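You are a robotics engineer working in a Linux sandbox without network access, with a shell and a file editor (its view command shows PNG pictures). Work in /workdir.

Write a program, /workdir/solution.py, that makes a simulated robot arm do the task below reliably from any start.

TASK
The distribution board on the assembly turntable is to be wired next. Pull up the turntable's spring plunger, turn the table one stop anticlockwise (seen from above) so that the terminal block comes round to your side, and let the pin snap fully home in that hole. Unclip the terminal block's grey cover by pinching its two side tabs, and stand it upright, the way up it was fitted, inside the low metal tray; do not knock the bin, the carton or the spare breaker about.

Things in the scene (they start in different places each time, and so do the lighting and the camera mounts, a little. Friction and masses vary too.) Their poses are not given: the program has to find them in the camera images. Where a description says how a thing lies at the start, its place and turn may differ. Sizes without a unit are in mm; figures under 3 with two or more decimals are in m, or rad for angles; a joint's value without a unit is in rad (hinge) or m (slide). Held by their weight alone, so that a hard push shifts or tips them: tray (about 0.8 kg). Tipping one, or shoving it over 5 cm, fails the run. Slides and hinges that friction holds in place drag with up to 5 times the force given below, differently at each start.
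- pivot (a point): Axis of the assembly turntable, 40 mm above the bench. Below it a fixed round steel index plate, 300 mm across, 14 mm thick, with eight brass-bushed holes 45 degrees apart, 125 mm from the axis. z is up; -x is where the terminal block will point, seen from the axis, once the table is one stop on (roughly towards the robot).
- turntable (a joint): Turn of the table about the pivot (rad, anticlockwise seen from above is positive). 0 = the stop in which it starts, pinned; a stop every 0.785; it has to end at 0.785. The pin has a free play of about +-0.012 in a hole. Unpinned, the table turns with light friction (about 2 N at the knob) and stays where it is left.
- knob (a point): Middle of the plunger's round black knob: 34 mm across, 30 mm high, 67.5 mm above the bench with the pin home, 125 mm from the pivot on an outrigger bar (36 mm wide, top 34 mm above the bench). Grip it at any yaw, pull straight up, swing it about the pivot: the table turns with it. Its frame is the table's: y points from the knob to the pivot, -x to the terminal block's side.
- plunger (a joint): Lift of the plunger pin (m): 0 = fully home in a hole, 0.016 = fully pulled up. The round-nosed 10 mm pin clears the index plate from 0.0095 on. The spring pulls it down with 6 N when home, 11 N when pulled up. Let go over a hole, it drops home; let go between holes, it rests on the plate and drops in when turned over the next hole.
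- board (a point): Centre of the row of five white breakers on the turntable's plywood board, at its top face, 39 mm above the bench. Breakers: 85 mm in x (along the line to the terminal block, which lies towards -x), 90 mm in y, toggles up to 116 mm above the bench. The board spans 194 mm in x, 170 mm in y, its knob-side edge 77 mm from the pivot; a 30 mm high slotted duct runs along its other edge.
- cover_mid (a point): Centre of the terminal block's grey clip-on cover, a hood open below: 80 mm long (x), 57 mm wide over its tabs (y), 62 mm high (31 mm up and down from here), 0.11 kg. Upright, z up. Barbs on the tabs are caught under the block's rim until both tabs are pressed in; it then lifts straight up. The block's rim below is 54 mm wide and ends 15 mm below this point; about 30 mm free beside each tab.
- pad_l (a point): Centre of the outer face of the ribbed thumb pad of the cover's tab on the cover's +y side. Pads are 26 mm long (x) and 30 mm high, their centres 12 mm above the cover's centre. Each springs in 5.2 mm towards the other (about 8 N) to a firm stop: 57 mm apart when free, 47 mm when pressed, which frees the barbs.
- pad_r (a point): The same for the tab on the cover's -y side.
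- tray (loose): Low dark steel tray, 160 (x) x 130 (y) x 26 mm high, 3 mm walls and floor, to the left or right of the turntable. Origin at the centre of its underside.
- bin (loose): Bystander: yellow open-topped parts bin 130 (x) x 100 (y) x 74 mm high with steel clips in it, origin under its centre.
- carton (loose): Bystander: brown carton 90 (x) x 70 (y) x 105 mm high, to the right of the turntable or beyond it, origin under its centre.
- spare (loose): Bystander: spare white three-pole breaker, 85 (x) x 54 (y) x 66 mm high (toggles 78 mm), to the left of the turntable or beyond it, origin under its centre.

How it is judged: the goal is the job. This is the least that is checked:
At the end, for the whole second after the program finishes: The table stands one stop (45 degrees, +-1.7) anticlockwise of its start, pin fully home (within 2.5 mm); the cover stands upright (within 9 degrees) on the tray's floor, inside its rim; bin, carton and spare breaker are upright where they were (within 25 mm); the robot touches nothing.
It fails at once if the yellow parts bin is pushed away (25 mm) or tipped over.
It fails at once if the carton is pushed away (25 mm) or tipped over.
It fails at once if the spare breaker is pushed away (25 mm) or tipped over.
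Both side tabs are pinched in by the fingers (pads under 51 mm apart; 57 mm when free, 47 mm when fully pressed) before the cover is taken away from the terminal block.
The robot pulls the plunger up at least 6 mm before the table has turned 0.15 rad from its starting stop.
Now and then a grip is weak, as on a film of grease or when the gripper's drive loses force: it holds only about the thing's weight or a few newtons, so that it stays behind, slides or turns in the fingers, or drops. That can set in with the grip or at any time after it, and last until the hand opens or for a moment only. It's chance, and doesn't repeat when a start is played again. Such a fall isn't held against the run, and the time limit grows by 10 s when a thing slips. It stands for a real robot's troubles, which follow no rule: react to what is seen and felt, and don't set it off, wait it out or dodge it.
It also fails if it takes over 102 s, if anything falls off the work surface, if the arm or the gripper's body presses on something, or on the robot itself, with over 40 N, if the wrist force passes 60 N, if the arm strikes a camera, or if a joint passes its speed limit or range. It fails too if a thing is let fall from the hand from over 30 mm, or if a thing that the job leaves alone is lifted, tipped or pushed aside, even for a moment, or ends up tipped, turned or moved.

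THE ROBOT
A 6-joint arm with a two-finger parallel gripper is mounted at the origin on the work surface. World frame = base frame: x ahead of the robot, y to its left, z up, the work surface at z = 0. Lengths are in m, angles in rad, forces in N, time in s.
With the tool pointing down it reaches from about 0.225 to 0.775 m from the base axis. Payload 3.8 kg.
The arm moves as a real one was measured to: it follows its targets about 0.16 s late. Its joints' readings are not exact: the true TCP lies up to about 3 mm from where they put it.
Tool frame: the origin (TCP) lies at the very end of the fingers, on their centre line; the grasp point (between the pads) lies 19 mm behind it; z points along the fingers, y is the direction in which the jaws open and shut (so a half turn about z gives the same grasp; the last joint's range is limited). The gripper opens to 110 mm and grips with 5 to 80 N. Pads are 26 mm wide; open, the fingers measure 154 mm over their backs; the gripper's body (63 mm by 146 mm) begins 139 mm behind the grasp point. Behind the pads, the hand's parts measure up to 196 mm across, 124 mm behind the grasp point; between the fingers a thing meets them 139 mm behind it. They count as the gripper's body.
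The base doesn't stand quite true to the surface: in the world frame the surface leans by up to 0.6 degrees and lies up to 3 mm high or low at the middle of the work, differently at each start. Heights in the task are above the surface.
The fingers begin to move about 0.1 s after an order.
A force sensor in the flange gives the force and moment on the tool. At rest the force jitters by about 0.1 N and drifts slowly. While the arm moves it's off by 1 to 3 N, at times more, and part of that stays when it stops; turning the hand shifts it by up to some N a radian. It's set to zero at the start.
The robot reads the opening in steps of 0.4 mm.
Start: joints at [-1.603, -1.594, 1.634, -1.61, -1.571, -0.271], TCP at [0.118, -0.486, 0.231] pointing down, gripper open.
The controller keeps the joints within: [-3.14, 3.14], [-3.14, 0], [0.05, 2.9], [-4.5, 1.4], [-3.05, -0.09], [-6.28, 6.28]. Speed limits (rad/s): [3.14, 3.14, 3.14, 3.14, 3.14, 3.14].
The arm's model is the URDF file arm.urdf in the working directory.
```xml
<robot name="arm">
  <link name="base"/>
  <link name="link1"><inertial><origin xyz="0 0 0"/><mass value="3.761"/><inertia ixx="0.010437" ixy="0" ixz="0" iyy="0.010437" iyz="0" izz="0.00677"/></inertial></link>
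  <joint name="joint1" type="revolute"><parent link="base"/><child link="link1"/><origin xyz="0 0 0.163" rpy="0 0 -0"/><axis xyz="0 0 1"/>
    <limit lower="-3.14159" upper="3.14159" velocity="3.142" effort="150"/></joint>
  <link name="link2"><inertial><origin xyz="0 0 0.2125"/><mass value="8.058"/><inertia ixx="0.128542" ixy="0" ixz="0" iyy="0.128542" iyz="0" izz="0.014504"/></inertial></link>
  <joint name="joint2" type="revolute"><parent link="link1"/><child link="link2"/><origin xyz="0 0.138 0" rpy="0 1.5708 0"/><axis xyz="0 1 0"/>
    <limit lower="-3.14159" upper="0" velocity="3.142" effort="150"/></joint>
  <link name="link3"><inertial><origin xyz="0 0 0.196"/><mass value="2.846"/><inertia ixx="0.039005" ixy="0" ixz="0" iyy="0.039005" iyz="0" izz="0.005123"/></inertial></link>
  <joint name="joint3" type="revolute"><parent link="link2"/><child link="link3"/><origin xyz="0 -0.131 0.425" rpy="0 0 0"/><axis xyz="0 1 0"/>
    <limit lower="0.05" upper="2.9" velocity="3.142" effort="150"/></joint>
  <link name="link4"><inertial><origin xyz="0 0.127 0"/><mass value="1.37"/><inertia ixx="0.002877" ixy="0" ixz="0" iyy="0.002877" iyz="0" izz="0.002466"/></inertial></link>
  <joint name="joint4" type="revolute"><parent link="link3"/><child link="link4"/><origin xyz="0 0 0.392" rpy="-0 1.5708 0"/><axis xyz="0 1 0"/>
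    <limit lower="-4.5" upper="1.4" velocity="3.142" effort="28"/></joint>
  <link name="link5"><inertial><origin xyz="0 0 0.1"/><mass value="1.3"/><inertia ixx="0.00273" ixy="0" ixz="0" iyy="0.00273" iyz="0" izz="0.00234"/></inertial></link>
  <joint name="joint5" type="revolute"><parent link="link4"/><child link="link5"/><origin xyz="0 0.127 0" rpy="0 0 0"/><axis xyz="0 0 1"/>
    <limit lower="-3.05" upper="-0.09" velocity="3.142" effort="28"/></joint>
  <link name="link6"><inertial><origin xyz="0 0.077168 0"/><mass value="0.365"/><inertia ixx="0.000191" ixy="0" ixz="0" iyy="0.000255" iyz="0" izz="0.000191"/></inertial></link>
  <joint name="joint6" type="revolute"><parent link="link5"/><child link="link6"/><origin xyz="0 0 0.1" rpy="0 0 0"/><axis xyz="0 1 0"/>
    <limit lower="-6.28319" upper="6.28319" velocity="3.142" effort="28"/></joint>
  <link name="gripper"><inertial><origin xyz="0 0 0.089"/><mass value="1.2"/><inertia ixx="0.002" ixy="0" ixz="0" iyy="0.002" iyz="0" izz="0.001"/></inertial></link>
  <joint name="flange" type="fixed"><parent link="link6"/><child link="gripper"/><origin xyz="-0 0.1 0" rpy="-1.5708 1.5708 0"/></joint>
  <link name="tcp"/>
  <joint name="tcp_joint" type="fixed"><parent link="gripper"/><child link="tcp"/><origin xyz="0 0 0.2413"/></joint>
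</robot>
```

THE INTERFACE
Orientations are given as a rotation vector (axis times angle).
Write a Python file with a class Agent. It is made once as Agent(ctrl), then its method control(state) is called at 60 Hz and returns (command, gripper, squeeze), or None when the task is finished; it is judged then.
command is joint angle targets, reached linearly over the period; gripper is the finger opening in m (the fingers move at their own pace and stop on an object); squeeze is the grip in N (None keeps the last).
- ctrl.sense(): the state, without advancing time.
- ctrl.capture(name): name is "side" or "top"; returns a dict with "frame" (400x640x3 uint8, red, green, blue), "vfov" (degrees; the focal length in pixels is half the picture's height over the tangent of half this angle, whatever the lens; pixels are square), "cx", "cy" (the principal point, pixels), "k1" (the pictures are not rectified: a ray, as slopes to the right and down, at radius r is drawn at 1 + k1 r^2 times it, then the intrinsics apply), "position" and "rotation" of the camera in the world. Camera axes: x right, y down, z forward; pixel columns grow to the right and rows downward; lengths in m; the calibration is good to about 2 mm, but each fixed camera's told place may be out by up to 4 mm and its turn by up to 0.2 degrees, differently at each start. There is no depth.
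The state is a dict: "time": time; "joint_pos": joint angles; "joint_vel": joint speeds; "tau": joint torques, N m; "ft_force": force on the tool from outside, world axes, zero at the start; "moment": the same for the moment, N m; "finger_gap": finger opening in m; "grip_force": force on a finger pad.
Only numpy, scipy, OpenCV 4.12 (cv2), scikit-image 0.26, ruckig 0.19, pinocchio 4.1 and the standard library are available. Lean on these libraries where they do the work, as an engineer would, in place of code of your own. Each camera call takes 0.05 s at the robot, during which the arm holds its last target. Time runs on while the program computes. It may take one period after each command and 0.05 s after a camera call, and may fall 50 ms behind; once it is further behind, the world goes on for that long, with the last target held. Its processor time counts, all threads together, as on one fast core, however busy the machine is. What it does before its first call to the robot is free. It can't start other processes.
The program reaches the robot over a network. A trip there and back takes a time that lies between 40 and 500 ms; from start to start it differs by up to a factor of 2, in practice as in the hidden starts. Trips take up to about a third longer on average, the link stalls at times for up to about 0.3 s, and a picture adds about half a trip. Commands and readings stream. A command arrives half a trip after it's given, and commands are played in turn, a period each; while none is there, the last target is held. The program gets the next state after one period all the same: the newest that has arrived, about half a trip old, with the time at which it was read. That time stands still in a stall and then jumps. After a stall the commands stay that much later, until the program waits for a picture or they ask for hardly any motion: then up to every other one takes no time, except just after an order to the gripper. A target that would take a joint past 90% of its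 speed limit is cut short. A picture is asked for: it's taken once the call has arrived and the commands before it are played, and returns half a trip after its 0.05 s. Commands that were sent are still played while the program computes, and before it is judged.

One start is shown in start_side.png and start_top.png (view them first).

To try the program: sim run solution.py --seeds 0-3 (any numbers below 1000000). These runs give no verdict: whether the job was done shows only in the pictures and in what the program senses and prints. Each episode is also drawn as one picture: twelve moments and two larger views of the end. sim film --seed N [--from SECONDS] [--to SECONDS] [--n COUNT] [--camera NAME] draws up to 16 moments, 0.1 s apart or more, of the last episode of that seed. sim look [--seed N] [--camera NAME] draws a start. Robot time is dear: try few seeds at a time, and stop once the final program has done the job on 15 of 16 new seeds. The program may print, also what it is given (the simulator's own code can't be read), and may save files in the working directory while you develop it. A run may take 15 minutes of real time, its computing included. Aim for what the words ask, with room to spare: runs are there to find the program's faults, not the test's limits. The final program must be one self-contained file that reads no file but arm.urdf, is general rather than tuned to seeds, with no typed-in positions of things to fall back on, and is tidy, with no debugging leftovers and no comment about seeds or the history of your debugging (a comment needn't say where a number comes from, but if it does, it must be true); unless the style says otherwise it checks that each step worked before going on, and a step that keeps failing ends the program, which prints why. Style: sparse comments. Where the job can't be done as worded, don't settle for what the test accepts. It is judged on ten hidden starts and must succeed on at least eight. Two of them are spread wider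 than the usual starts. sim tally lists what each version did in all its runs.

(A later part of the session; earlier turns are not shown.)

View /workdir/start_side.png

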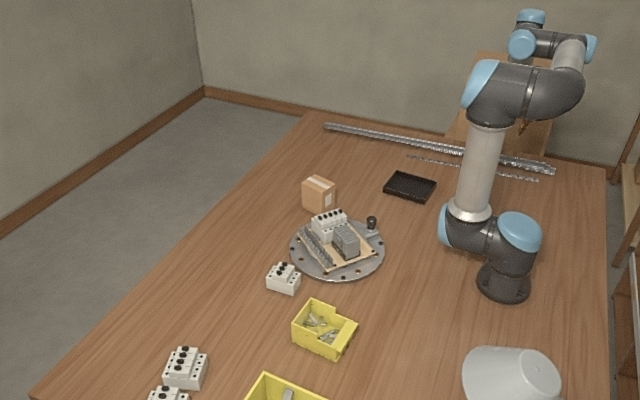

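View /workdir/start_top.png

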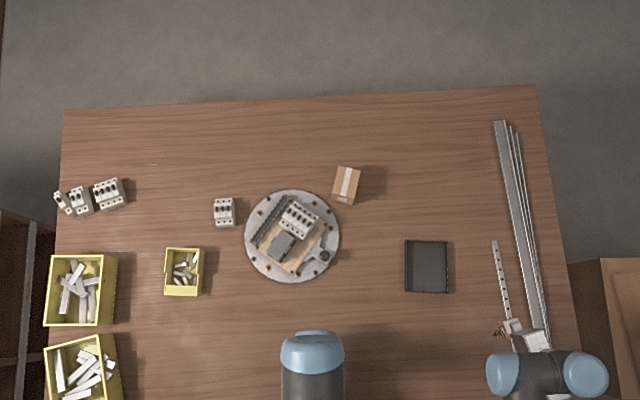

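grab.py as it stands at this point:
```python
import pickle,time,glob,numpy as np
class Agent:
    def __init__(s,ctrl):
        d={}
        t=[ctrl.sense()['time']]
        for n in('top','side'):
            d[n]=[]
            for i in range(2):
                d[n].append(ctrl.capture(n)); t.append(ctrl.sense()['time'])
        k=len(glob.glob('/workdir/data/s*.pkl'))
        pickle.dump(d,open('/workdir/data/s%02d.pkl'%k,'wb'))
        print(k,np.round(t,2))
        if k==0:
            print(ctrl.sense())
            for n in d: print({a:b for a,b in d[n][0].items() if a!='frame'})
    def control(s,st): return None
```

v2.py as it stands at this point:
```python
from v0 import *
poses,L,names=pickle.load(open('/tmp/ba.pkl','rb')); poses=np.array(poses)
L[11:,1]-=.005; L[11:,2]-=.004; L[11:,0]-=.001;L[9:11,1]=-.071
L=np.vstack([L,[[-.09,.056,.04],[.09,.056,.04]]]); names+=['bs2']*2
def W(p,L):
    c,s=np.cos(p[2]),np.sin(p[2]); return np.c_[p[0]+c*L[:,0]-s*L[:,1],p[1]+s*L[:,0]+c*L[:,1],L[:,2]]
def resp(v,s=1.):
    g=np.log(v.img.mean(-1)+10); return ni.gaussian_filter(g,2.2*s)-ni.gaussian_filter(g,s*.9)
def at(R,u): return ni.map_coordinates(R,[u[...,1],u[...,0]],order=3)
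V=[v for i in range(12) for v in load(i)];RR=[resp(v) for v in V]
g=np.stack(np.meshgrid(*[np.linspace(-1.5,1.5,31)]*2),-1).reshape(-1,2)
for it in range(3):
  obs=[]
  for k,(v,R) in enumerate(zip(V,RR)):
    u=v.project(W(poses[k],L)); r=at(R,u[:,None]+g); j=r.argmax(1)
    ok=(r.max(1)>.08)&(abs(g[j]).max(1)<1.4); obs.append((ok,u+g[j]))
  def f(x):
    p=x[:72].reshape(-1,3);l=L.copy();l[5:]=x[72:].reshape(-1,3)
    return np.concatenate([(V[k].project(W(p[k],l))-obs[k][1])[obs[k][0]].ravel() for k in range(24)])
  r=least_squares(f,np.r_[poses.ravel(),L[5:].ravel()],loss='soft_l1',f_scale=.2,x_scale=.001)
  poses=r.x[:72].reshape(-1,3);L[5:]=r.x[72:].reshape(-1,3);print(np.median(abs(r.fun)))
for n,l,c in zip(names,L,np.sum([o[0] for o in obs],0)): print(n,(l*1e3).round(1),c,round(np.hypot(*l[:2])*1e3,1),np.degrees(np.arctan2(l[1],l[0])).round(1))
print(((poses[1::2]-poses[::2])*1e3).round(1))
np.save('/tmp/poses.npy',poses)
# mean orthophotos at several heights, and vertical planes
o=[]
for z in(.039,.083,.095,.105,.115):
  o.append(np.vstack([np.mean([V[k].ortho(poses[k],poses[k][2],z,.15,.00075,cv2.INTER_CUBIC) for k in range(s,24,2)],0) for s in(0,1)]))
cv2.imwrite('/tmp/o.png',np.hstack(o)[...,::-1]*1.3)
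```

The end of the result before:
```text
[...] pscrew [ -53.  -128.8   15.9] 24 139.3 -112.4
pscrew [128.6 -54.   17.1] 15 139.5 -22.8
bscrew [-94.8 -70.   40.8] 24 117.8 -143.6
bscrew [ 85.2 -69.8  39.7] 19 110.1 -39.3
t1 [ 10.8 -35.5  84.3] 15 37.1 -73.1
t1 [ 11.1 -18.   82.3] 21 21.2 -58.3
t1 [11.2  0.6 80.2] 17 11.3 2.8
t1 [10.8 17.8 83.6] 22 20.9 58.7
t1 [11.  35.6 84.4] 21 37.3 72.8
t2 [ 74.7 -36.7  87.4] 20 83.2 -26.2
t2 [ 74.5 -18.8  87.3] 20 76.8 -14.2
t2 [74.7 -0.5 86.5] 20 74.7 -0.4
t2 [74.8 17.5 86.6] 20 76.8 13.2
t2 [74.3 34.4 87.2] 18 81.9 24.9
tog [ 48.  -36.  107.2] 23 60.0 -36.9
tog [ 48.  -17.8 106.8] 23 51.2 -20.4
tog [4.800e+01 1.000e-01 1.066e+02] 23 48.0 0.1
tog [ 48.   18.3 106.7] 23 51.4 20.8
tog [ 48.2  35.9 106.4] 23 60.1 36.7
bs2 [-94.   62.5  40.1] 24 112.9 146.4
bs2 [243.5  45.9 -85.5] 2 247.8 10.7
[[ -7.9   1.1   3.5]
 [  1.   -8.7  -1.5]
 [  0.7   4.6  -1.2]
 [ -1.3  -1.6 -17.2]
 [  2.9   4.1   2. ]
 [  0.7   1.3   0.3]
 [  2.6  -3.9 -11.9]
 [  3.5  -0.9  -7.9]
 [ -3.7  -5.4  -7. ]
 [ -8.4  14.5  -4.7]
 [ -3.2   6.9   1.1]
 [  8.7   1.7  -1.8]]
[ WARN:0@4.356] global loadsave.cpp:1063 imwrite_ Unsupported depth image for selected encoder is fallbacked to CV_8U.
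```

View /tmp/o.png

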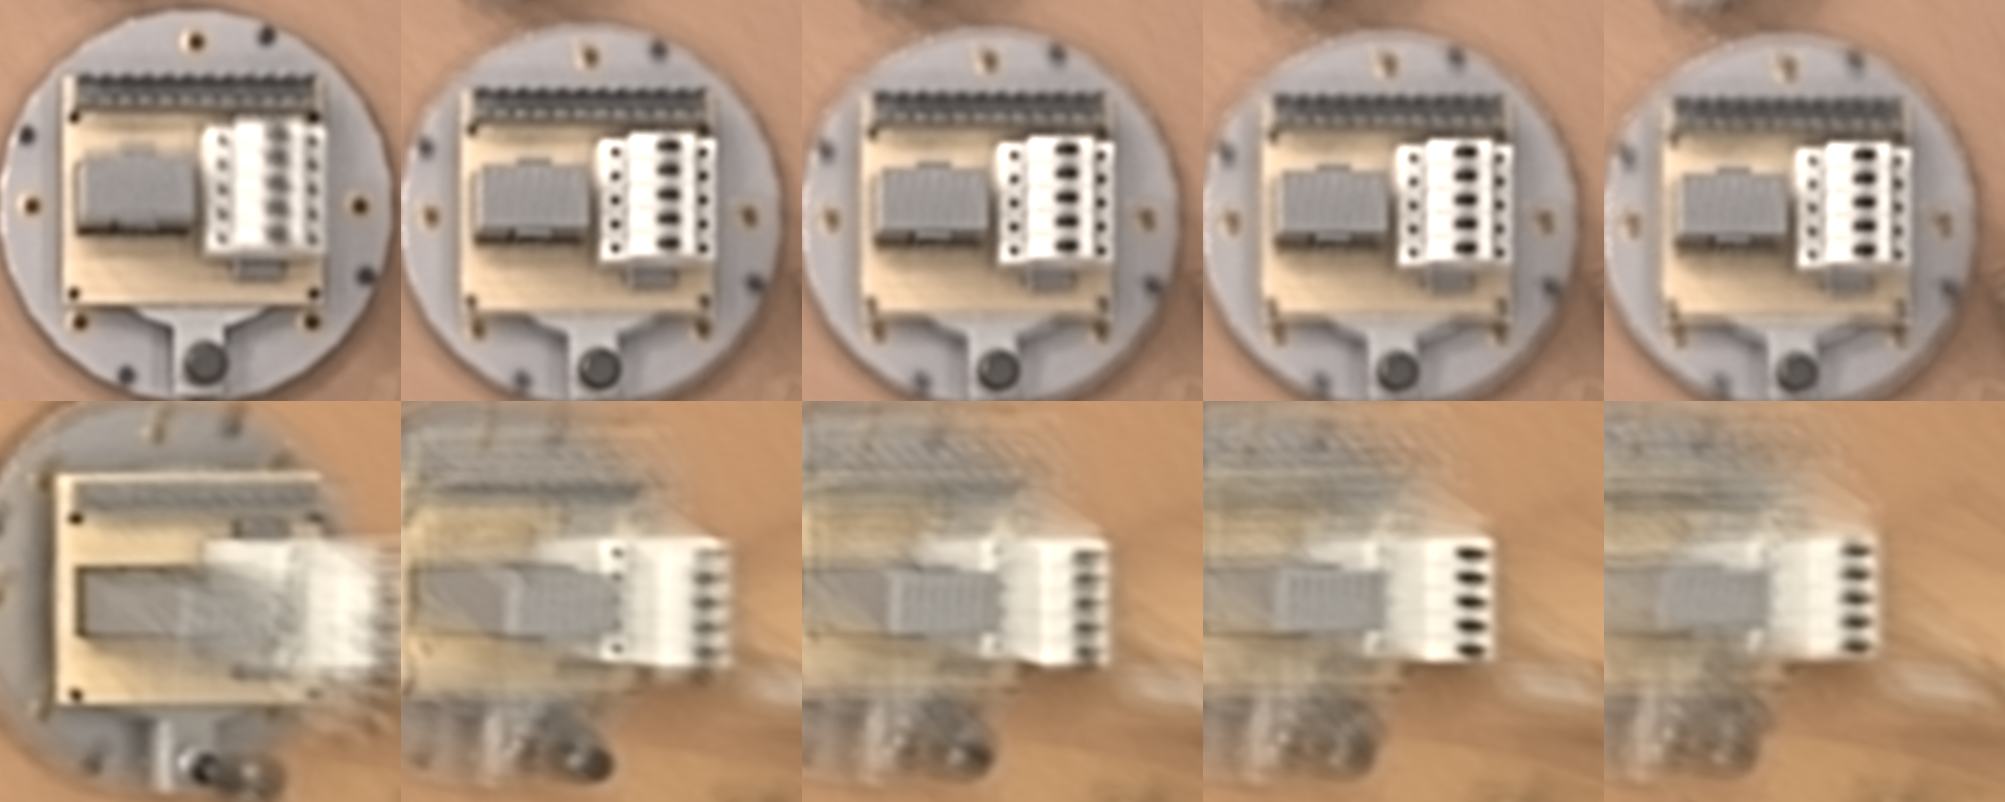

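```bash
cd /workdir; cat > core.py <<'E'
import os

import cv2
import numpy as np
import pinocchio as pin
from scipy import ndimage, optimize
from scipy.spatial.transform import Rotation

cv2.setNumThreads(1)

DT = 1 / 60
UP = np.array([0.0, 0.0, 1.0])
STOP = np.pi / 4
PLATE_RADIUS, PLATE_TOP = 0.150, 0.014
KNOB = np.array([0.0, -0.125, 0.0675])
KNOB_WIDTH = 0.034
COVER_SEAT = np.array([-0.055, 0.0, 0.074])
COVER_HALF = np.array([0.040, 0.024, 0.031])
TRAY_HALF, TRAY_RIM, TRAY_FLOOR = np.array([0.080, 0.065]), 0.026, 0.003

# Dark spots in the table's frame, measured from pictures: breaker screws and toggles, board screws.
BOARD_SPOTS = np.array(
    [[x, y, z] for x, z in ((11, 84), (48, 106.7), (74.7, 87)) for y in (-36, -18, 0, 18, 36)]
    + [[-94.8, -70, 40], [85.2, -70, 40], [-94.5, 62.5, 40]]) / 1000
# The index holes that the board leaves uncovered at a stop.
HOLE_SPOTS = np.array([[0.125 * np.cos(k * STOP), 0.125 * np.sin(k * STOP), PLATE_TOP] for k in (0, 2, 4, 5, 7)])


class Failure(Exception):
    pass


def turn(yaw):
    c, s = np.cos(yaw), np.sin(yaw)
    return np.array([[c, -s, 0], [s, c, 0], [0, 0, 1]])


def place(pose, points):
    """World coordinates of points given in the frame pose = (x, y, yaw)."""
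    return points @ turn(pose[2]).T + [pose[0], pose[1], 0]


def wrap(angle, period=2 * np.pi):
    return (angle + period / 2) % period - period / 2


class View:
    def __init__(self, shot):
        self.image = shot["frame"].astype(np.float32)
        self.rotation = Rotation.from_rotvec(shot["rotation"]).as_matrix()
        self.position = np.asarray(shot["position"])
        self.focal = len(self.image) / 2 / np.tan(np.radians(shot["vfov"]) / 2)
        self.centre = np.array([shot["cx"], shot["cy"]])
        self.k1 = shot["k1"]
        self.log = np.log(self.image.mean(-1) + 10)
        self.redness = (self.image[..., 0] - self.image[..., 2]) / (self.image.sum(-1) + 15)

    def project(self, points):
        local = (points - self.position) @ self.rotation
        slope = local[..., :2] / local[..., 2:]
        return self.centre + self.focal * slope * (1 + self.k1 * (slope ** 2).sum(-1, keepdims=True))

    def sample(self, channel, points):
        pixels = self.project(points)
        return ndimage.map_coordinates(channel, [pixels[..., 1], pixels[..., 0]], order=1, mode="nearest")


CELL = 0.004
GRID = np.stack(np.meshgrid(np.arange(0.1, 0.92, CELL), np.arange(-0.64, 0.64, CELL), [0.0], indexing="ij"), -1)[:, :, 0]


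def find_plate(view):
    """Centre of the grey disc on the reddish bench."""
    plan = view.sample(view.redness, GRID + PLATE_TOP * UP)
    radius = np.hypot(*np.mgrid[-44:45, -44:45]) * CELL - PLATE_RADIUS
    inner, outer = (radius > -0.018) & (radius < -0.002), (radius > 0.004) & (radius < 0.022)
    score = cv2.filter2D(plan, -1, outer / outer.sum() - inner / inner.sum())
    return GRID[np.unravel_index(score.argmax(), score.shape)][:2]


def find_table(view, centre, with_holes):
    """Pose of the turntable near centre, and how clearly its dark spots show."""
    spots = np.vstack([BOARD_SPOTS, HOLE_SPOTS]) if with_holes else BOARD_SPOTS
    darkness = cv2.GaussianBlur(view.log, (0, 0), 2.2) - cv2.GaussianBlur(view.log, (0, 0), 0.9)
    steps = np.arange(-0.006, 0.0061, 0.002)
    shifts = np.array([[centre[0] + dx, centre[1] + dy, 0] for dx in steps for dy in steps])
    yaws = np.radians(np.arange(-180, 180, 1.5))
    turned = np.array([spots @ turn(yaw).T for yaw in yaws])
    score = view.sample(darkness, turned[:, None] + shifts[:, None]).mean(-1)
    i, j = np.unravel_index(score.argmax(), score.shape)
    start, unit = np.array([*shifts[j, :2], yaws[i]]), np.array([0.001, 0.001, 0.01])
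    spline = ndimage.spline_filter(darkness)

    def cost(step):
        pixels = view.project(place(start + step * unit, spots))
        return -ndimage.map_coordinates(spline, pixels.T[::-1], prefilter=False).mean()

    fit = optimize.minimize(cost, np.zeros(3), method="Powell", options={"xtol": 0.01, "ftol": 1e-5})
    return start + fit.x * unit, -fit.fun


def rectangle(half, z, count=14):
    t = np.linspace(-0.85, 0.85, count)
    one = np.ones(count)
    normals = np.repeat([[1, 0, 0], [-1, 0, 0], [0, 1, 0], [0, -1, 0]], count, axis=0)
    xy = np.vstack([np.c_[one, t], np.c_[-one, t], np.c_[t, one], np.c_[t, -one]]) * half
    return np.c_[xy, np.full(len(xy), z)], normals


def find_tray(view, pivot):
    """Pose of the dark grey rectangle, and its contrast with the bench."""
    wood = np.median(view.sample(view.redness, GRID[40:150:4, 60:260:4]))
    light = np.median(view.sample(view.log, GRID[40:150:4, 60:260:4]))
    like = (np.clip(1 - view.redness / wood, 0, 0.7) + np.clip(light - view.log, -0.5, 0.5)).astype(np.float32)
    plan = view.sample(like, GRID + TRAY_RIM / 2 * UP)
    reach = np.hypot(GRID[..., 0], GRID[..., 1])
    allowed = (reach > 0.22) & (reach < 0.8) & (np.linalg.norm(GRID[..., :2] - pivot[:2], axis=-1) > 0.2)
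    cells = np.moveaxis(np.mgrid[-30:31, -30:31], 0, -1) * CELL
    best = (-np.inf, None)
    for yaw in np.radians(np.arange(-90, 90, 10)):
        edge = (np.abs(cells @ turn(yaw)[:2, :2]) - TRAY_HALF).max(-1)
        inner, outer = edge < 0, (edge > 0.004) & (edge < 0.02)
        score = np.where(allowed, cv2.filter2D(plan, -1, inner / inner.sum() - outer / outer.sum()), -1)
        cell = np.unravel_index(score.argmax(), score.shape)
        if score[cell] > best[0]:
            best = (score[cell], np.array([*GRID[cell][:2], yaw]))
    rim, normals = rectangle(TRAY_HALF, TRAY_RIM / 2)
    band = np.array([0.002, 0.005, 0.008])[:, None, None] * normals
    unit = np.array([0.003, 0.003, 0.04])

    def cost(step):
        pose = best[1] + step * unit
        return (view.sample(like, place(pose, rim + band)) - view.sample(like, place(pose, rim - band))).mean()

    fit = optimize.minimize(cost, np.zeros(3), method="Nelder-Mead",
                            options={"initial_simplex": np.vstack([np.zeros(3), np.eye(3)]), "xatol": 0.05})
    return best[1] + fit.x * unit, best[0]


def hand(jaw_yaw):
    """Orientation of the tool pointing down, its jaws moving along jaw_yaw."""
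    return turn(jaw_yaw) @ np.array([[0.0, 1, 0], [1, 0, 0], [0, 0, -1]])


def ease(t):
    return t ** 3 * (10 - 15 * t + 6 * t * t)


class Arm:
    """Motion primitives: generators that yield one command a period."""

    def __init__(self, ctrl):
        self.model = pin.buildModelFromUrdf("arm.urdf")
        self.data = self.model.createData()
        self.tcp = self.model.getFrameId("tcp")
        self.state = ctrl.sense()
        self.history = [self.state]
        self.q = np.array(self.state["joint_pos"])
        self.position, self.rotation = self.forward(self.q)
        self.opening, self.squeeze = self.state["finger_gap"], 20.0

    def update(self, state):
        if state["time"] > self.state["time"]:
            self.history.append(state)
        self.state = state

    def forward(self, q):
        pin.framesForwardKinematics(self.model, self.data, q)
        frame = self.data.oMf[self.tcp]
        return frame.translation.copy(), frame.rotation.copy()

    def inverse(self, position, rotation, q):
        for _ in range(30):
            p, r = self.forward(q)
            error = np.r_[position - p, pin.log3(rotation @ r.T)]
            if np.abs(error).max() < 1e-6:
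                return q
            jacobian = pin.computeFrameJacobian(self.model, self.data, q, self.tcp, pin.LOCAL_WORLD_ALIGNED)
            q = q + np.clip(np.linalg.solve(jacobian, error), -0.3, 0.3)
        raise Failure(f"cannot reach {position.round(3)}")

    def mean(self, key, count=6):
        return np.mean([state[key] for state in self.history[-count:]], axis=0)

    def command(self):
        return self.q, self.opening, self.squeeze

    def wait(self, seconds):
        end = self.state["time"] + seconds
        while self.state["time"] < end:
            yield self.command()

    def settle(self, tolerance=0.0015):
        end = self.state["time"] + 2.0
        while self.state["time"] < end and (np.abs(self.state["joint_pos"] - self.q).max() > tolerance
                                            or np.abs(self.mean("joint_vel", 3)).max() > 0.01):
            yield self.command()

    def follow(self, path, seconds, abort=None):
        """Track path(0..1) -> (position, rotation); returns False if abort() stopped it."""
        steps = max(int(seconds / DT), 1)
        for step in range(1, steps + 1):
            if abort and abort():
                return False
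            self.position, self.rotation = path(step / steps)
            self.q = self.inverse(self.position, self.rotation, self.q)
            yield self.command()
        return True

    def move(self, position, rotation=None, speed=0.3, abort=None):
        p0, r0 = self.position, self.rotation
        twist = np.zeros(3) if rotation is None else pin.log3(rotation @ r0.T)
        distance = np.linalg.norm(position - p0)
        seconds = max(distance / speed, np.sqrt(3 * distance), np.linalg.norm(twist) / 1.1, 0.25)
        return (yield from self.follow(
            lambda t: (p0 + ease(t) * (position - p0), pin.exp3(ease(t) * twist) @ r0), seconds, abort))

    def nearest(self, jaw_yaw):
        """The one of the two equal hand orientations that needs less turning."""
        now = np.arctan2(self.rotation[1, 1], self.rotation[0, 1])
        return hand(now + wrap(jaw_yaw - now, np.pi))
E
cat > t1.py <<'E'
from core import *
import pickle,time
o=[]
for i in range(12):
    d=pickle.load(open('data/s%02d.pkl'%i,'rb'));t=time.time(); v=View(d['top'][0]); c=find_plate(v); p,s=find_table(v,c,True); t1=time.time();tr,ts=find_tray(v,p);t2=time.time()
    p2,s2=find_table(View(d['top'][1]),c,False)
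    print(i,p.round(4),round(s,3),((p2-p)*1e3).round(1),round(s2,3),tr.round(3),round(ts,2),round(t1-t,2),round(t2-t1,2))
    im=cv2.resize(d['top'][0]['frame'],None,fx=4,fy=4,interpolation=cv2.INTER_CUBIC)
    for u in v.project(place(tr,rectangle(TRAY_HALF,TRAY_RIM)[0])): cv2.circle(im,tuple(((u+.5)*4).astype(int)),1,(255,0,0),-1)
    u=(v.project(np.r_[tr[:2],0])*4).astype(int); o.append(im[u[1]-150:u[1]+150,u[0]-150:u[0]+150])
cv2.imwrite('/tmp/o.png',np.vstack([np.hstack(o[:6]),np.hstack(o[6:])])[...,::-1])
E
python t1.py
cat core.py > exp1.py; cat >> exp1.py <<'E'
import pickle
class Agent:
    def __init__(s,ctrl):
        s.ctrl=ctrl; s.arm=Arm(ctrl); s.g=s.run(); s.log=[]; s.marks=[]
    def control(s,st):
        s.arm.update(st); c=next(s.g,None)
        if c is None: pickle.dump((s.log,s.marks),open('/workdir/data/exp.pkl','wb'))
        else: s.log.append((st,c,s.arm.position))
        return c
    def run(s):
        a=s.arm; v=View(s.ctrl.capture('top')); T,_=find_table(v,find_plate(v),True); print(T)
        k=place(T,KNOB); g=k-0.017*UP; a.opening=.066
        yield from a.move(g+.08*UP,a.nearest(T[2]))
        yield from a.move(g,speed=.1); yield from a.settle()
        X=turn(T[2])
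        for off,sq in(((6,0),6),((-6,0),6),((6,0),14),((-6,0),14),((6,4),14),((-6,4),14)):
            a.opening=.06; yield from a.wait(.8)
            yield from a.move(g+X@np.r_[off,0]/1e3); yield from a.settle(); yield from a.wait(.4)
            f0,m0=a.mean('ft_force',12),a.mean('moment',12); s.marks.append(len(s.log))
            a.opening,a.squeeze=.02,sq; yield from a.wait(1.6)
            f,m=(a.mean('ft_force',12)-f0)@X,(a.mean('moment',12)-m0)@X
            print(off,sq,'gap',a.state['finger_gap'],'gf',a.state['grip_force'],'f',f.round(2),'m',m.round(4),'dp',((a.forward(a.mean('joint_pos'))[0]-g)@X*1e3).round(2))
        a.opening=.06; yield from a.wait(.8)
        yield from a.move(g+.08*UP)
E
sim run exp1.py --seeds 0
```

View /tmp/o.png

```text
0 [ 6.3780e-01  3.0000e-04 -1.1737e+00] 0.445 [ 0.  -0.  -0.3] 0.42 [ 0.493 -0.318 -0.132] 0.82 0.05 0.07
1 [ 0.4852  0.1099 -0.3814] 0.335 [ 0.1 -0.  -1.2] 0.279 [ 0.329  0.402 -0.026] 0.81 0.04 0.07
2 [ 0.6649  0.011  -1.1104] 0.417 [-0.1 -0.1 -1.1] 0.385 [ 0.548 -0.306  0.046] 0.87 0.05 0.07
3 [ 0.6135  0.0078 -0.6913] 0.43 [-0.1  0.  -0.7] 0.425 [0.483 0.408 0.186] 0.78 0.04 0.07
4 [ 0.5682 -0.0661 -1.1195] 0.425 [ 0.1  0.1 -0.7] 0.402 [ 0.389  0.297 -0.065] 0.84 0.05 0.07
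5 [ 0.5262  0.0071 -0.9494] 0.415 [-0.  -0.1 -0.6] 0.387 [ 0.353 -0.398  0.132] 0.84 0.04 0.06
6 [ 0.5393 -0.0472 -0.8633] 0.397 [ 0.   0.  -0.3] 0.387 [ 0.371 -0.389  0.157] 0.76 0.05 0.07
7 [ 0.6185  0.0651 -0.9935] 0.436 [-0.1 -0.  -1.4] 0.409 [0.451 0.356 0.019] 0.84 0.04 0.07
8 [ 0.599   0.0646 -0.5168] 0.427 [-0.   0.1 -0.2] 0.393 [ 0.447  0.333 -0.052] 0.93 0.05 0.07
9 [ 0.6334 -0.0383 -0.5237] 0.417 [0.1 0.1 0.6] 0.38 [ 0.454 -0.355  0.133] 0.85 0.05 0.07
10 [ 0.5686 -0.0047 -1.0631] 0.364 [ 0.1 -0.1 -0.3] 0.352 [0.395 0.402 0.168] 0.66 0.05 0.07
11 [ 0.6403 -0.0895 -1.159 ] 0.432 [ 0.1  0.1 -2.7] 0.392 [0.519 0.257 0.115] 0.78 0.05 0.07
seed 0: ran (28.35 s)
  peaks (forces smoothed over 0.04 s; joint_speed as a share of its limit): {'wrist_N': 29.17, 'joint_speed': 0.83}
  printed:
    [ 6.37759017e-01  2.57225951e-04 -1.17365538e+00]
    (6, 0) 6 gap 0.036574999999999996 gf 6.0000099030003184 f [-11.58  -1.6    4.7 ] m [-0.632   3.9023 -0.0218] dp [ 4.43 -0.04 -0.32]
    (-6, 0) 6 gap 0.035805 gf 6.0001372125407215 f [12.09 -0.25 -4.08] m [-0.1273 -3.761   0.0478] dp [-4.47 -0.23  0.2 ]
    (6, 0) 14 gap 0.03157 gf 13.999927606931744 f [-25.33  -5.42  12.46] m [-1.6238  8.355  -0.028 ] dp [ 2.77 -0.07 -0.52]
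    (-6, 0) 14 gap 0.03157 gf 14.000135281980874 f [23.19  1.41 -9.02] m [ 0.3947 -7.375   0.1357] dp [-3.02 -0.26  0.43]
    (6, 4) 14 gap 0.03157 gf 13.999859355280933 f [-25.25  -4.66  12.68] m [-1.6585  8.3834 -0.1331] dp [ 2.75  3.93 -0.5 ]
    (-6, 4) 14 gap 0.03157 gf 13.999974781809215 f [23.43  1.13 -8.89] m [ 0.3949 -7.342   0.2207] dp [-3.04  3.75  0.43]
seed 0 drawn, picture: /workdir/pics/film_13_0.png
1 run
```

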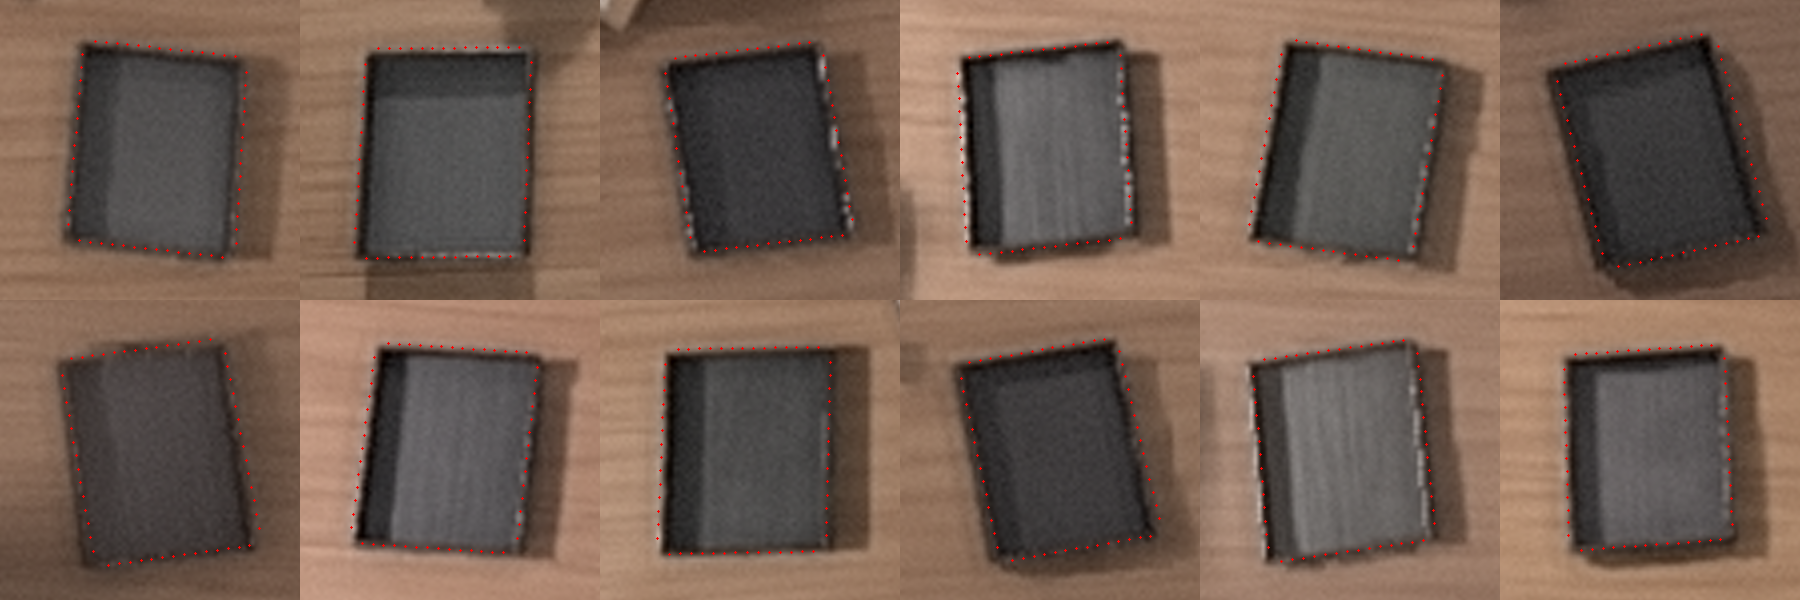

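View /workdir/pics/film_13_0.png

```bash
cd /workdir; cat > show.py <<'E'
import pickle,sys,numpy as np
from core import *
class C:
    def sense(s): return dict(joint_pos=np.zeros(6),finger_gap=0)
a=Arm(C())
log=pickle.load(open(sys.argv[1],'rb'))[0]
t0,t1,st=float(sys.argv[2]),float(sys.argv[3]),int(sys.argv[4])
np.set_printoptions(suppress=True,linewidth=200,formatter={'float':lambda x:'%7.1f'%x})
for s,c,p in [l for l in log if t0<=l[0]['time']<=t1][::st]:
    print('%6.2f'%s['time'],p*1e3,(a.forward(s['joint_pos'])[0]-p)*1e3,'F',s['ft_force'],'o %.0f gap %.1f gf %.1f'%(c[1]*1e3,s['finger_gap']*1e3,s['grip_force']))
E
python show.py data/exp.pkl 0 11 7
```

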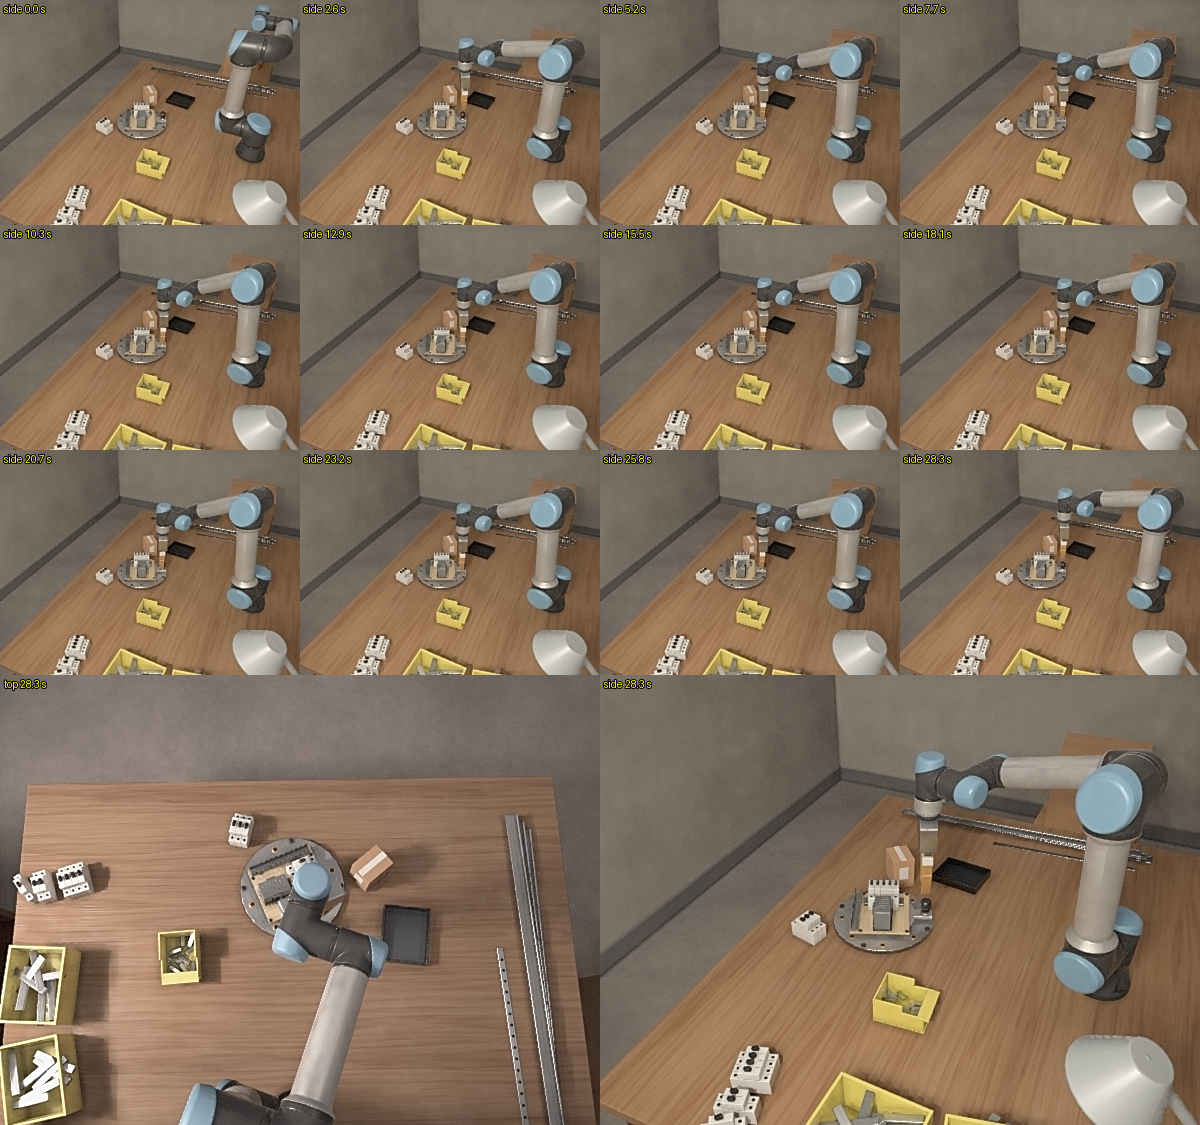

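```text
  0.00 [  118.3  -485.8   231.1] [   -0.0    -0.0     0.0] F [    0.0     0.0     0.0] o 66 gap 110.5 gf 0.0
  0.40 [  119.3  -484.6   230.8] [   -1.1    -1.2     0.3] F [    0.1     0.1     0.1] o 66 gap 110.5 gf 0.0
  0.52 [  124.8  -478.8   229.5] [   -6.5    -7.0     1.6] F [    0.2    -0.1    -0.0] o 66 gap 110.5 gf 0.0
  0.66 [  136.8  -465.7   226.5] [  -18.6   -20.1     4.6] F [   -0.1    -0.0     0.0] o 66 gap 110.5 gf 0.0
  0.76 [  156.6  -444.2   221.5] [  -38.1   -41.3     9.5] F [   -0.5    -0.3     0.1] o 66 gap 90.5 gf 0.0
  0.90 [  184.2  -414.4   214.7] [  -62.5   -67.6    15.4] F [   -0.9    -0.8    -0.2] o 66 gap 67.4 gf 0.0
  0.98 [  218.6  -377.1   206.1] [  -92.4  -100.1    22.9] F [   -0.9    -1.0    -0.4] o 66 gap 66.2 gf 0.0
  1.08 [  258.4  -334.1   196.2] [ -122.8  -133.2    30.5] F [   -1.1    -0.5     0.3] o 66 gap 66.2 gf 0.0
  1.24 [  301.5  -287.4   185.5] [ -139.3  -151.6    34.8] F [   -0.9    -0.6     0.1] o 66 gap 65.8 gf 0.0
  1.37 [  345.6  -239.7   174.5] [ -152.4  -166.7    38.3] F [    0.6     0.5    -0.9] o 66 gap 65.8 gf 0.0
  1.46 [  388.3  -193.4   163.9] [ -167.5  -183.9    42.2] F [    1.9    -2.1    -0.7] o 66 gap 65.8 gf 0.0
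  1.57 [  427.4  -151.0   154.2] [ -169.9  -187.5    42.9] F [    1.8    -1.9    -0.1] o 66 gap 65.8 gf 0.0
  1.68 [  461.0  -114.7   145.8] [ -164.1  -181.8    41.5] F [    3.4    -3.3    -0.1] o 66 gap 65.8 gf 0.0
  1.83 [  487.4   -86.0   139.2] [ -131.8  -147.4    33.6] F [    4.9    -3.0    -0.3] o 66 gap 65.8 gf 0.0
  1.91 [  506.1   -65.8   134.6] [ -123.7  -138.3    31.5] F [    6.2    -4.3    -0.2] o 66 gap 65.8 gf 0.0
  2.05 [  517.1   -53.9   131.8] [  -88.2   -99.1    22.7] F [    7.9    -4.8    -0.1] o 66 gap 65.8 gf 0.0
  2.18 [  521.8   -48.9   130.7] [  -57.0   -64.0    14.8] F [    6.5    -4.7    -0.8] o 66 gap 65.8 gf 0.0
  2.28 [  522.5   -48.1   130.5] [  -38.5   -43.1     9.9] F [    7.4    -5.1    -0.0] o 66 gap 65.8 gf 0.0
  2.40 [  522.5   -48.1   128.5] [  -20.5   -23.0     7.3] F [    6.8    -6.6    -1.1] o 66 gap 65.8 gf 0.0
  2.53 [  522.5   -48.1   118.3] [   -7.5    -8.3    14.0] F [    5.3    -7.2     0.1] o 66 gap 65.8 gf 0.0
  2.63 [  522.5   -48.1    99.8] [   -2.7    -3.0    31.4] F [    6.7    -7.5    -0.4] o 66 gap 65.8 gf 0.0
  2.73 [  522.5   -48.1    78.2] [   -0.9    -1.0    52.3] F [    6.2    -7.7    -0.8] o 66 gap 65.8 gf 0.0
  2.88 [  522.5   -48.1    60.6] [   -0.1    -0.2    65.0] F [    6.4    -8.1    -0.3] o 66 gap 65.8 gf 0.0
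  2.96 [  522.5   -48.1    51.8] [    0.2    -0.1    68.3] F [    6.3    -7.7     1.5] o 66 gap 65.8 gf 0.0
  3.10 [  522.5   -48.1    50.5] [    0.4    -0.1    51.1] F [    6.8    -7.2     0.8] o 66 gap 65.8 gf 0.0
  3.22 [  522.5   -48.1    50.5] [    0.3    -0.1    31.3] F [    6.1    -8.4     0.4] o 66 gap 65.8 gf 0.0
  3.29 [  522.5   -48.1    50.5] [    0.1    -0.1    19.7] F [    6.3    -7.9    -1.0] o 66 gap 65.8 gf 0.0
  3.42 [  522.5   -48.1    50.5] [   -0.1     0.0     5.9] F [    5.9    -8.0    -0.9] o 66 gap 65.8 gf 0.0
  3.57 [  522.5   -48.1    50.5] [   -0.1     0.0     1.1] F [    6.0    -7.8    -0.3] o 66 gap 65.8 gf 0.0
  3.63 [  522.5   -48.1    50.5] [   -0.1     0.0     0.5] F [    5.9    -8.0    -0.8] o 66 gap 65.8 gf 0.0
  3.82 [  522.5   -48.1    50.5] [   -0.0     0.0     0.0] F [    6.3    -7.7    -0.4] o 60 gap 65.8 gf 0.0
  3.89 [  522.5   -48.1    50.5] [   -0.0     0.0     0.0] F [    6.1    -7.8    -0.4] o 60 gap 65.8 gf 0.0
  4.04 [  522.5   -48.1    50.5] [    0.0    -0.0     0.0] F [    6.2    -7.7    -0.3] o 60 gap 65.8 gf 0.0
  4.14 [  522.5   -48.1    50.5] [   -0.0     0.0    -0.0] F [    5.9    -7.9    -0.4] o 60 gap 63.9 gf 0.0
  4.27 [  522.5   -48.1    50.5] [    0.0     0.0     0.0] F [    6.1    -7.8    -0.3] o 60 gap 60.4 gf 0.0
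  4.39 [  522.5   -48.1    50.5] [    0.0     0.0     0.0] F [    6.1    -7.9    -0.3] o 60 gap 60.1 gf 0.0
  4.49 [  522.5   -48.1    50.5] [   -0.0     0.0    -0.0] F [    6.0    -7.7    -0.5] o 60 gap 60.1 gf 0.0
  4.62 [  522.8   -48.8    50.5] [   -0.3     0.6     0.0] F [    6.0    -7.9    -0.4] o 60 gap 60.1 gf 0.0
  4.73 [  524.5   -52.9    50.5] [   -2.0     4.8     0.0] F [    6.1    -7.9    -0.4] o 60 gap 60.1 gf 0.0
  4.83 [  524.8   -53.6    50.5] [   -2.3     5.5    -0.0] F [    6.0    -7.9    -0.3] o 60 gap 60.1 gf 0.0
  4.98 [  524.8   -53.6    50.5] [   -2.2     5.3    -0.0] F [    6.0    -7.5    -0.4] o 60 gap 60.1 gf 0.0
  5.10 [  524.8   -53.6    50.5] [   -1.3     3.1     0.0] F [    5.7    -7.8    -0.5] o 60 gap 60.1 gf 0.0
  5.22 [  524.8   -53.6    50.5] [   -0.4     0.9     0.0] F [    6.1    -8.4     0.3] o 60 gap 60.1 gf 0.0
  5.33 [  524.8   -53.6    50.5] [   -0.1     0.2    -0.0] F [    6.0    -7.8    -0.3] o 60 gap 60.1 gf 0.0
  5.44 [  524.8   -53.6    50.5] [   -0.0     0.1    -0.0] F [    5.8    -7.7     0.0] o 60 gap 60.1 gf 0.0
  5.57 [  524.8   -53.6    50.5] [    0.0     0.0     0.0] F [    6.0    -7.9    -0.2] o 60 gap 60.1 gf 0.0
  5.65 [  524.8   -53.6    50.5] [   -0.0     0.0    -0.0] F [    5.9    -7.7    -0.1] o 60 gap 60.1 gf 0.0
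  5.79 [  524.8   -53.6    50.5] [    0.0     0.0     0.0] F [    6.1    -8.0    -0.0] o 20 gap 60.1 gf 0.0
  5.91 [  524.8   -53.6    50.5] [    0.0     0.0     0.0] F [    6.0    -7.6    -0.3] o 20 gap 60.1 gf 0.0
  6.03 [  524.8   -53.6    50.5] [   -0.0     0.0    -0.0] F [    6.1    -7.7    -0.2] o 20 gap 60.1 gf 0.0
  6.15 [  524.8   -53.6    50.5] [    0.0     0.0    -0.0] F [    4.5    -5.2     1.8] o 20 gap 43.1 gf 4.1
  6.24 [  524.8   -53.6    50.5] [   -0.6     1.4    -0.3] F [   -0.1     2.4     4.6] o 20 gap 36.6 gf 6.0
  6.37 [  524.8   -53.6    50.5] [   -0.6     1.4    -0.3] F [    0.1     2.2     4.6] o 20 gap 36.6 gf 6.0
  6.50 [  524.8   -53.6    50.5] [   -0.6     1.4    -0.3] F [    0.2     2.4     4.6] o 20 gap 36.6 gf 6.0
  6.61 [  524.8   -53.6    50.5] [   -0.6     1.4    -0.3] F [    0.2     2.4     4.4] o 20 gap 36.6 gf 6.0
  6.71 [  524.8   -53.6    50.5] [   -0.6     1.5    -0.3] F [   -0.1     2.2     4.4] o 20 gap 36.6 gf 6.0
  6.83 [  524.8   -53.6    50.5] [   -0.6     1.4    -0.3] F [    0.2     2.3     4.7] o 20 gap 36.6 gf 6.0
  6.92 [  524.8   -53.6    50.5] [   -0.6     1.4    -0.3] F [    0.0     2.2     4.5] o 20 gap 36.6 gf 6.0
  7.08 [  524.8   -53.6    50.5] [   -0.7     1.5    -0.3] F [    0.3     2.2     4.4] o 20 gap 36.6 gf 6.0
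  7.19 [  524.8   -53.6    50.5] [   -0.7     1.4    -0.3] F [    0.2     2.3     4.7] o 20 gap 36.6 gf 6.0
  7.32 [  524.8   -53.6    50.5] [   -0.6     1.4    -0.3] F [    0.0     2.2     4.6] o 60 gap 36.6 gf 6.0
  7.42 [  524.8   -53.6    50.5] [   -0.6     1.4    -0.3] F [    0.0     2.3     4.4] o 60 gap 36.6 gf 6.0
  7.55 [  524.8   -53.6    50.5] [   -0.7     1.4    -0.3] F [    0.0     2.3     4.8] o 60 gap 36.6 gf 6.0
  7.67 [  524.8   -53.6    50.5] [   -0.6     1.4    -0.3] F [    0.1     2.3     4.4] o 60 gap 36.6 gf 6.0
  7.77 [  524.8   -53.6    50.5] [   -0.0     0.2    -0.0] F [    6.7    -7.8    -0.4] o 60 gap 52.7 gf 0.0
  7.88 [  524.8   -53.6    50.5] [    0.0     0.0     0.0] F [    6.5    -7.8    -0.3] o 60 gap 59.3 gf 0.0
  8.02 [  524.8   -53.6    50.5] [    0.0     0.0     0.0] F [    6.6    -7.6    -0.3] o 60 gap 60.1 gf 0.0
  8.12 [  524.7   -53.4    50.5] [    0.1    -0.2     0.0] F [    6.5    -7.4    -0.4] o 60 gap 60.1 gf 0.0
  8.21 [  521.6   -46.1    50.5] [    3.2    -7.6    -0.0] F [    6.6    -7.5    -0.3] o 60 gap 60.1 gf 0.0
  8.36 [  520.2   -42.6    50.5] [    4.6   -11.1     0.0] F [    6.6    -7.6    -0.4] o 60 gap 60.1 gf 0.0
  8.47 [  520.2   -42.6    50.5] [    4.6   -10.9    -0.0] F [    6.7    -7.8    -0.3] o 60 gap 60.1 gf 0.0
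  8.59 [  520.2   -42.6    50.5] [    3.1    -7.5    -0.0] F [    6.5    -8.4    -0.9] o 60 gap 60.1 gf 0.0
  8.72 [  520.2   -42.6    50.5] [    0.9    -2.2    -0.0] F [    6.3    -7.8     0.1] o 60 gap 60.1 gf 0.0
  8.83 [  520.2   -42.6    50.5] [    0.3    -0.5     0.0] F [    6.3    -7.8    -0.4] o 60 gap 60.1 gf 0.0
  8.93 [  520.2   -42.6    50.5] [    0.1    -0.2     0.0] F [    6.4    -8.0    -0.1] o 60 gap 60.1 gf 0.0
  9.06 [  520.2   -42.6    50.5] [    0.0    -0.0     0.0] F [    6.2    -8.1    -0.3] o 60 gap 60.1 gf 0.0
  9.18 [  520.2   -42.6    50.5] [   -0.0    -0.0    -0.0] F [    6.1    -8.2    -0.2] o 60 gap 60.1 gf 0.0
  9.30 [  520.2   -42.6    50.5] [    0.0    -0.0     0.0] F [    6.2    -8.2    -0.2] o 20 gap 60.1 gf 0.0
  9.42 [  520.2   -42.6    50.5] [    0.0     0.0     0.0] F [    6.3    -8.2    -0.3] o 20 gap 60.1 gf 0.0
  9.52 [  520.2   -42.6    50.5] [   -0.0    -0.0    -0.0] F [    6.2    -8.3    -0.2] o 20 gap 60.1 gf 0.0
  9.65 [  520.2   -42.6    50.5] [   -0.0     0.0    -0.0] F [    6.2    -8.3    -0.1] o 20 gap 57.0 gf 0.0
  9.76 [  520.2   -42.6    50.5] [    0.3    -1.3     0.2] F [   10.7   -19.5    -4.7] o 20 gap 36.2 gf 5.8
  9.85 [  520.2   -42.6    50.5] [    0.4    -1.5     0.2] F [   10.7   -19.3    -4.2] o 20 gap 35.8 gf 6.0
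  9.93 [  520.2   -42.6    50.5] [    0.4    -1.5     0.2] F [   10.4   -19.3    -4.4] o 20 gap 35.8 gf 6.0
 10.12 [  520.2   -42.6    50.5] [    0.4    -1.5     0.2] F [   10.8   -19.5    -4.2] o 20 gap 35.8 gf 6.0
 10.22 [  520.2   -42.6    50.5] [    0.4    -1.5     0.2] F [   10.5   -19.5    -4.2] o 20 gap 35.8 gf 6.0
 10.33 [  520.2   -42.6    50.5] [    0.4    -1.5     0.2] F [   10.6   -19.4    -4.4] o 20 gap 35.8 gf 6.0
 10.45 [  520.2   -42.6    50.5] [    0.4    -1.5     0.2] F [   10.6   -19.4    -4.3] o 20 gap 35.8 gf 6.0
 10.58 [  520.2   -42.6    50.5] [    0.4    -1.5     0.2] F [   10.6   -19.5    -4.3] o 20 gap 35.8 gf 6.0
 10.70 [  520.2   -42.6    50.5] [    0.4    -1.5     0.2] F [   10.7   -19.4    -4.3] o 20 gap 35.8 gf 6.0
 10.79 [  520.2   -42.6    50.5] [    0.4    -1.5     0.2] F [   10.5   -19.5    -4.3] o 20 gap 35.8 gf 6.0
 10.93 [  520.2   -42.6    50.5] [    0.4    -1.5     0.2] F [   10.7   -19.5    -4.3] o 60 gap 35.8 gf 6.0
```

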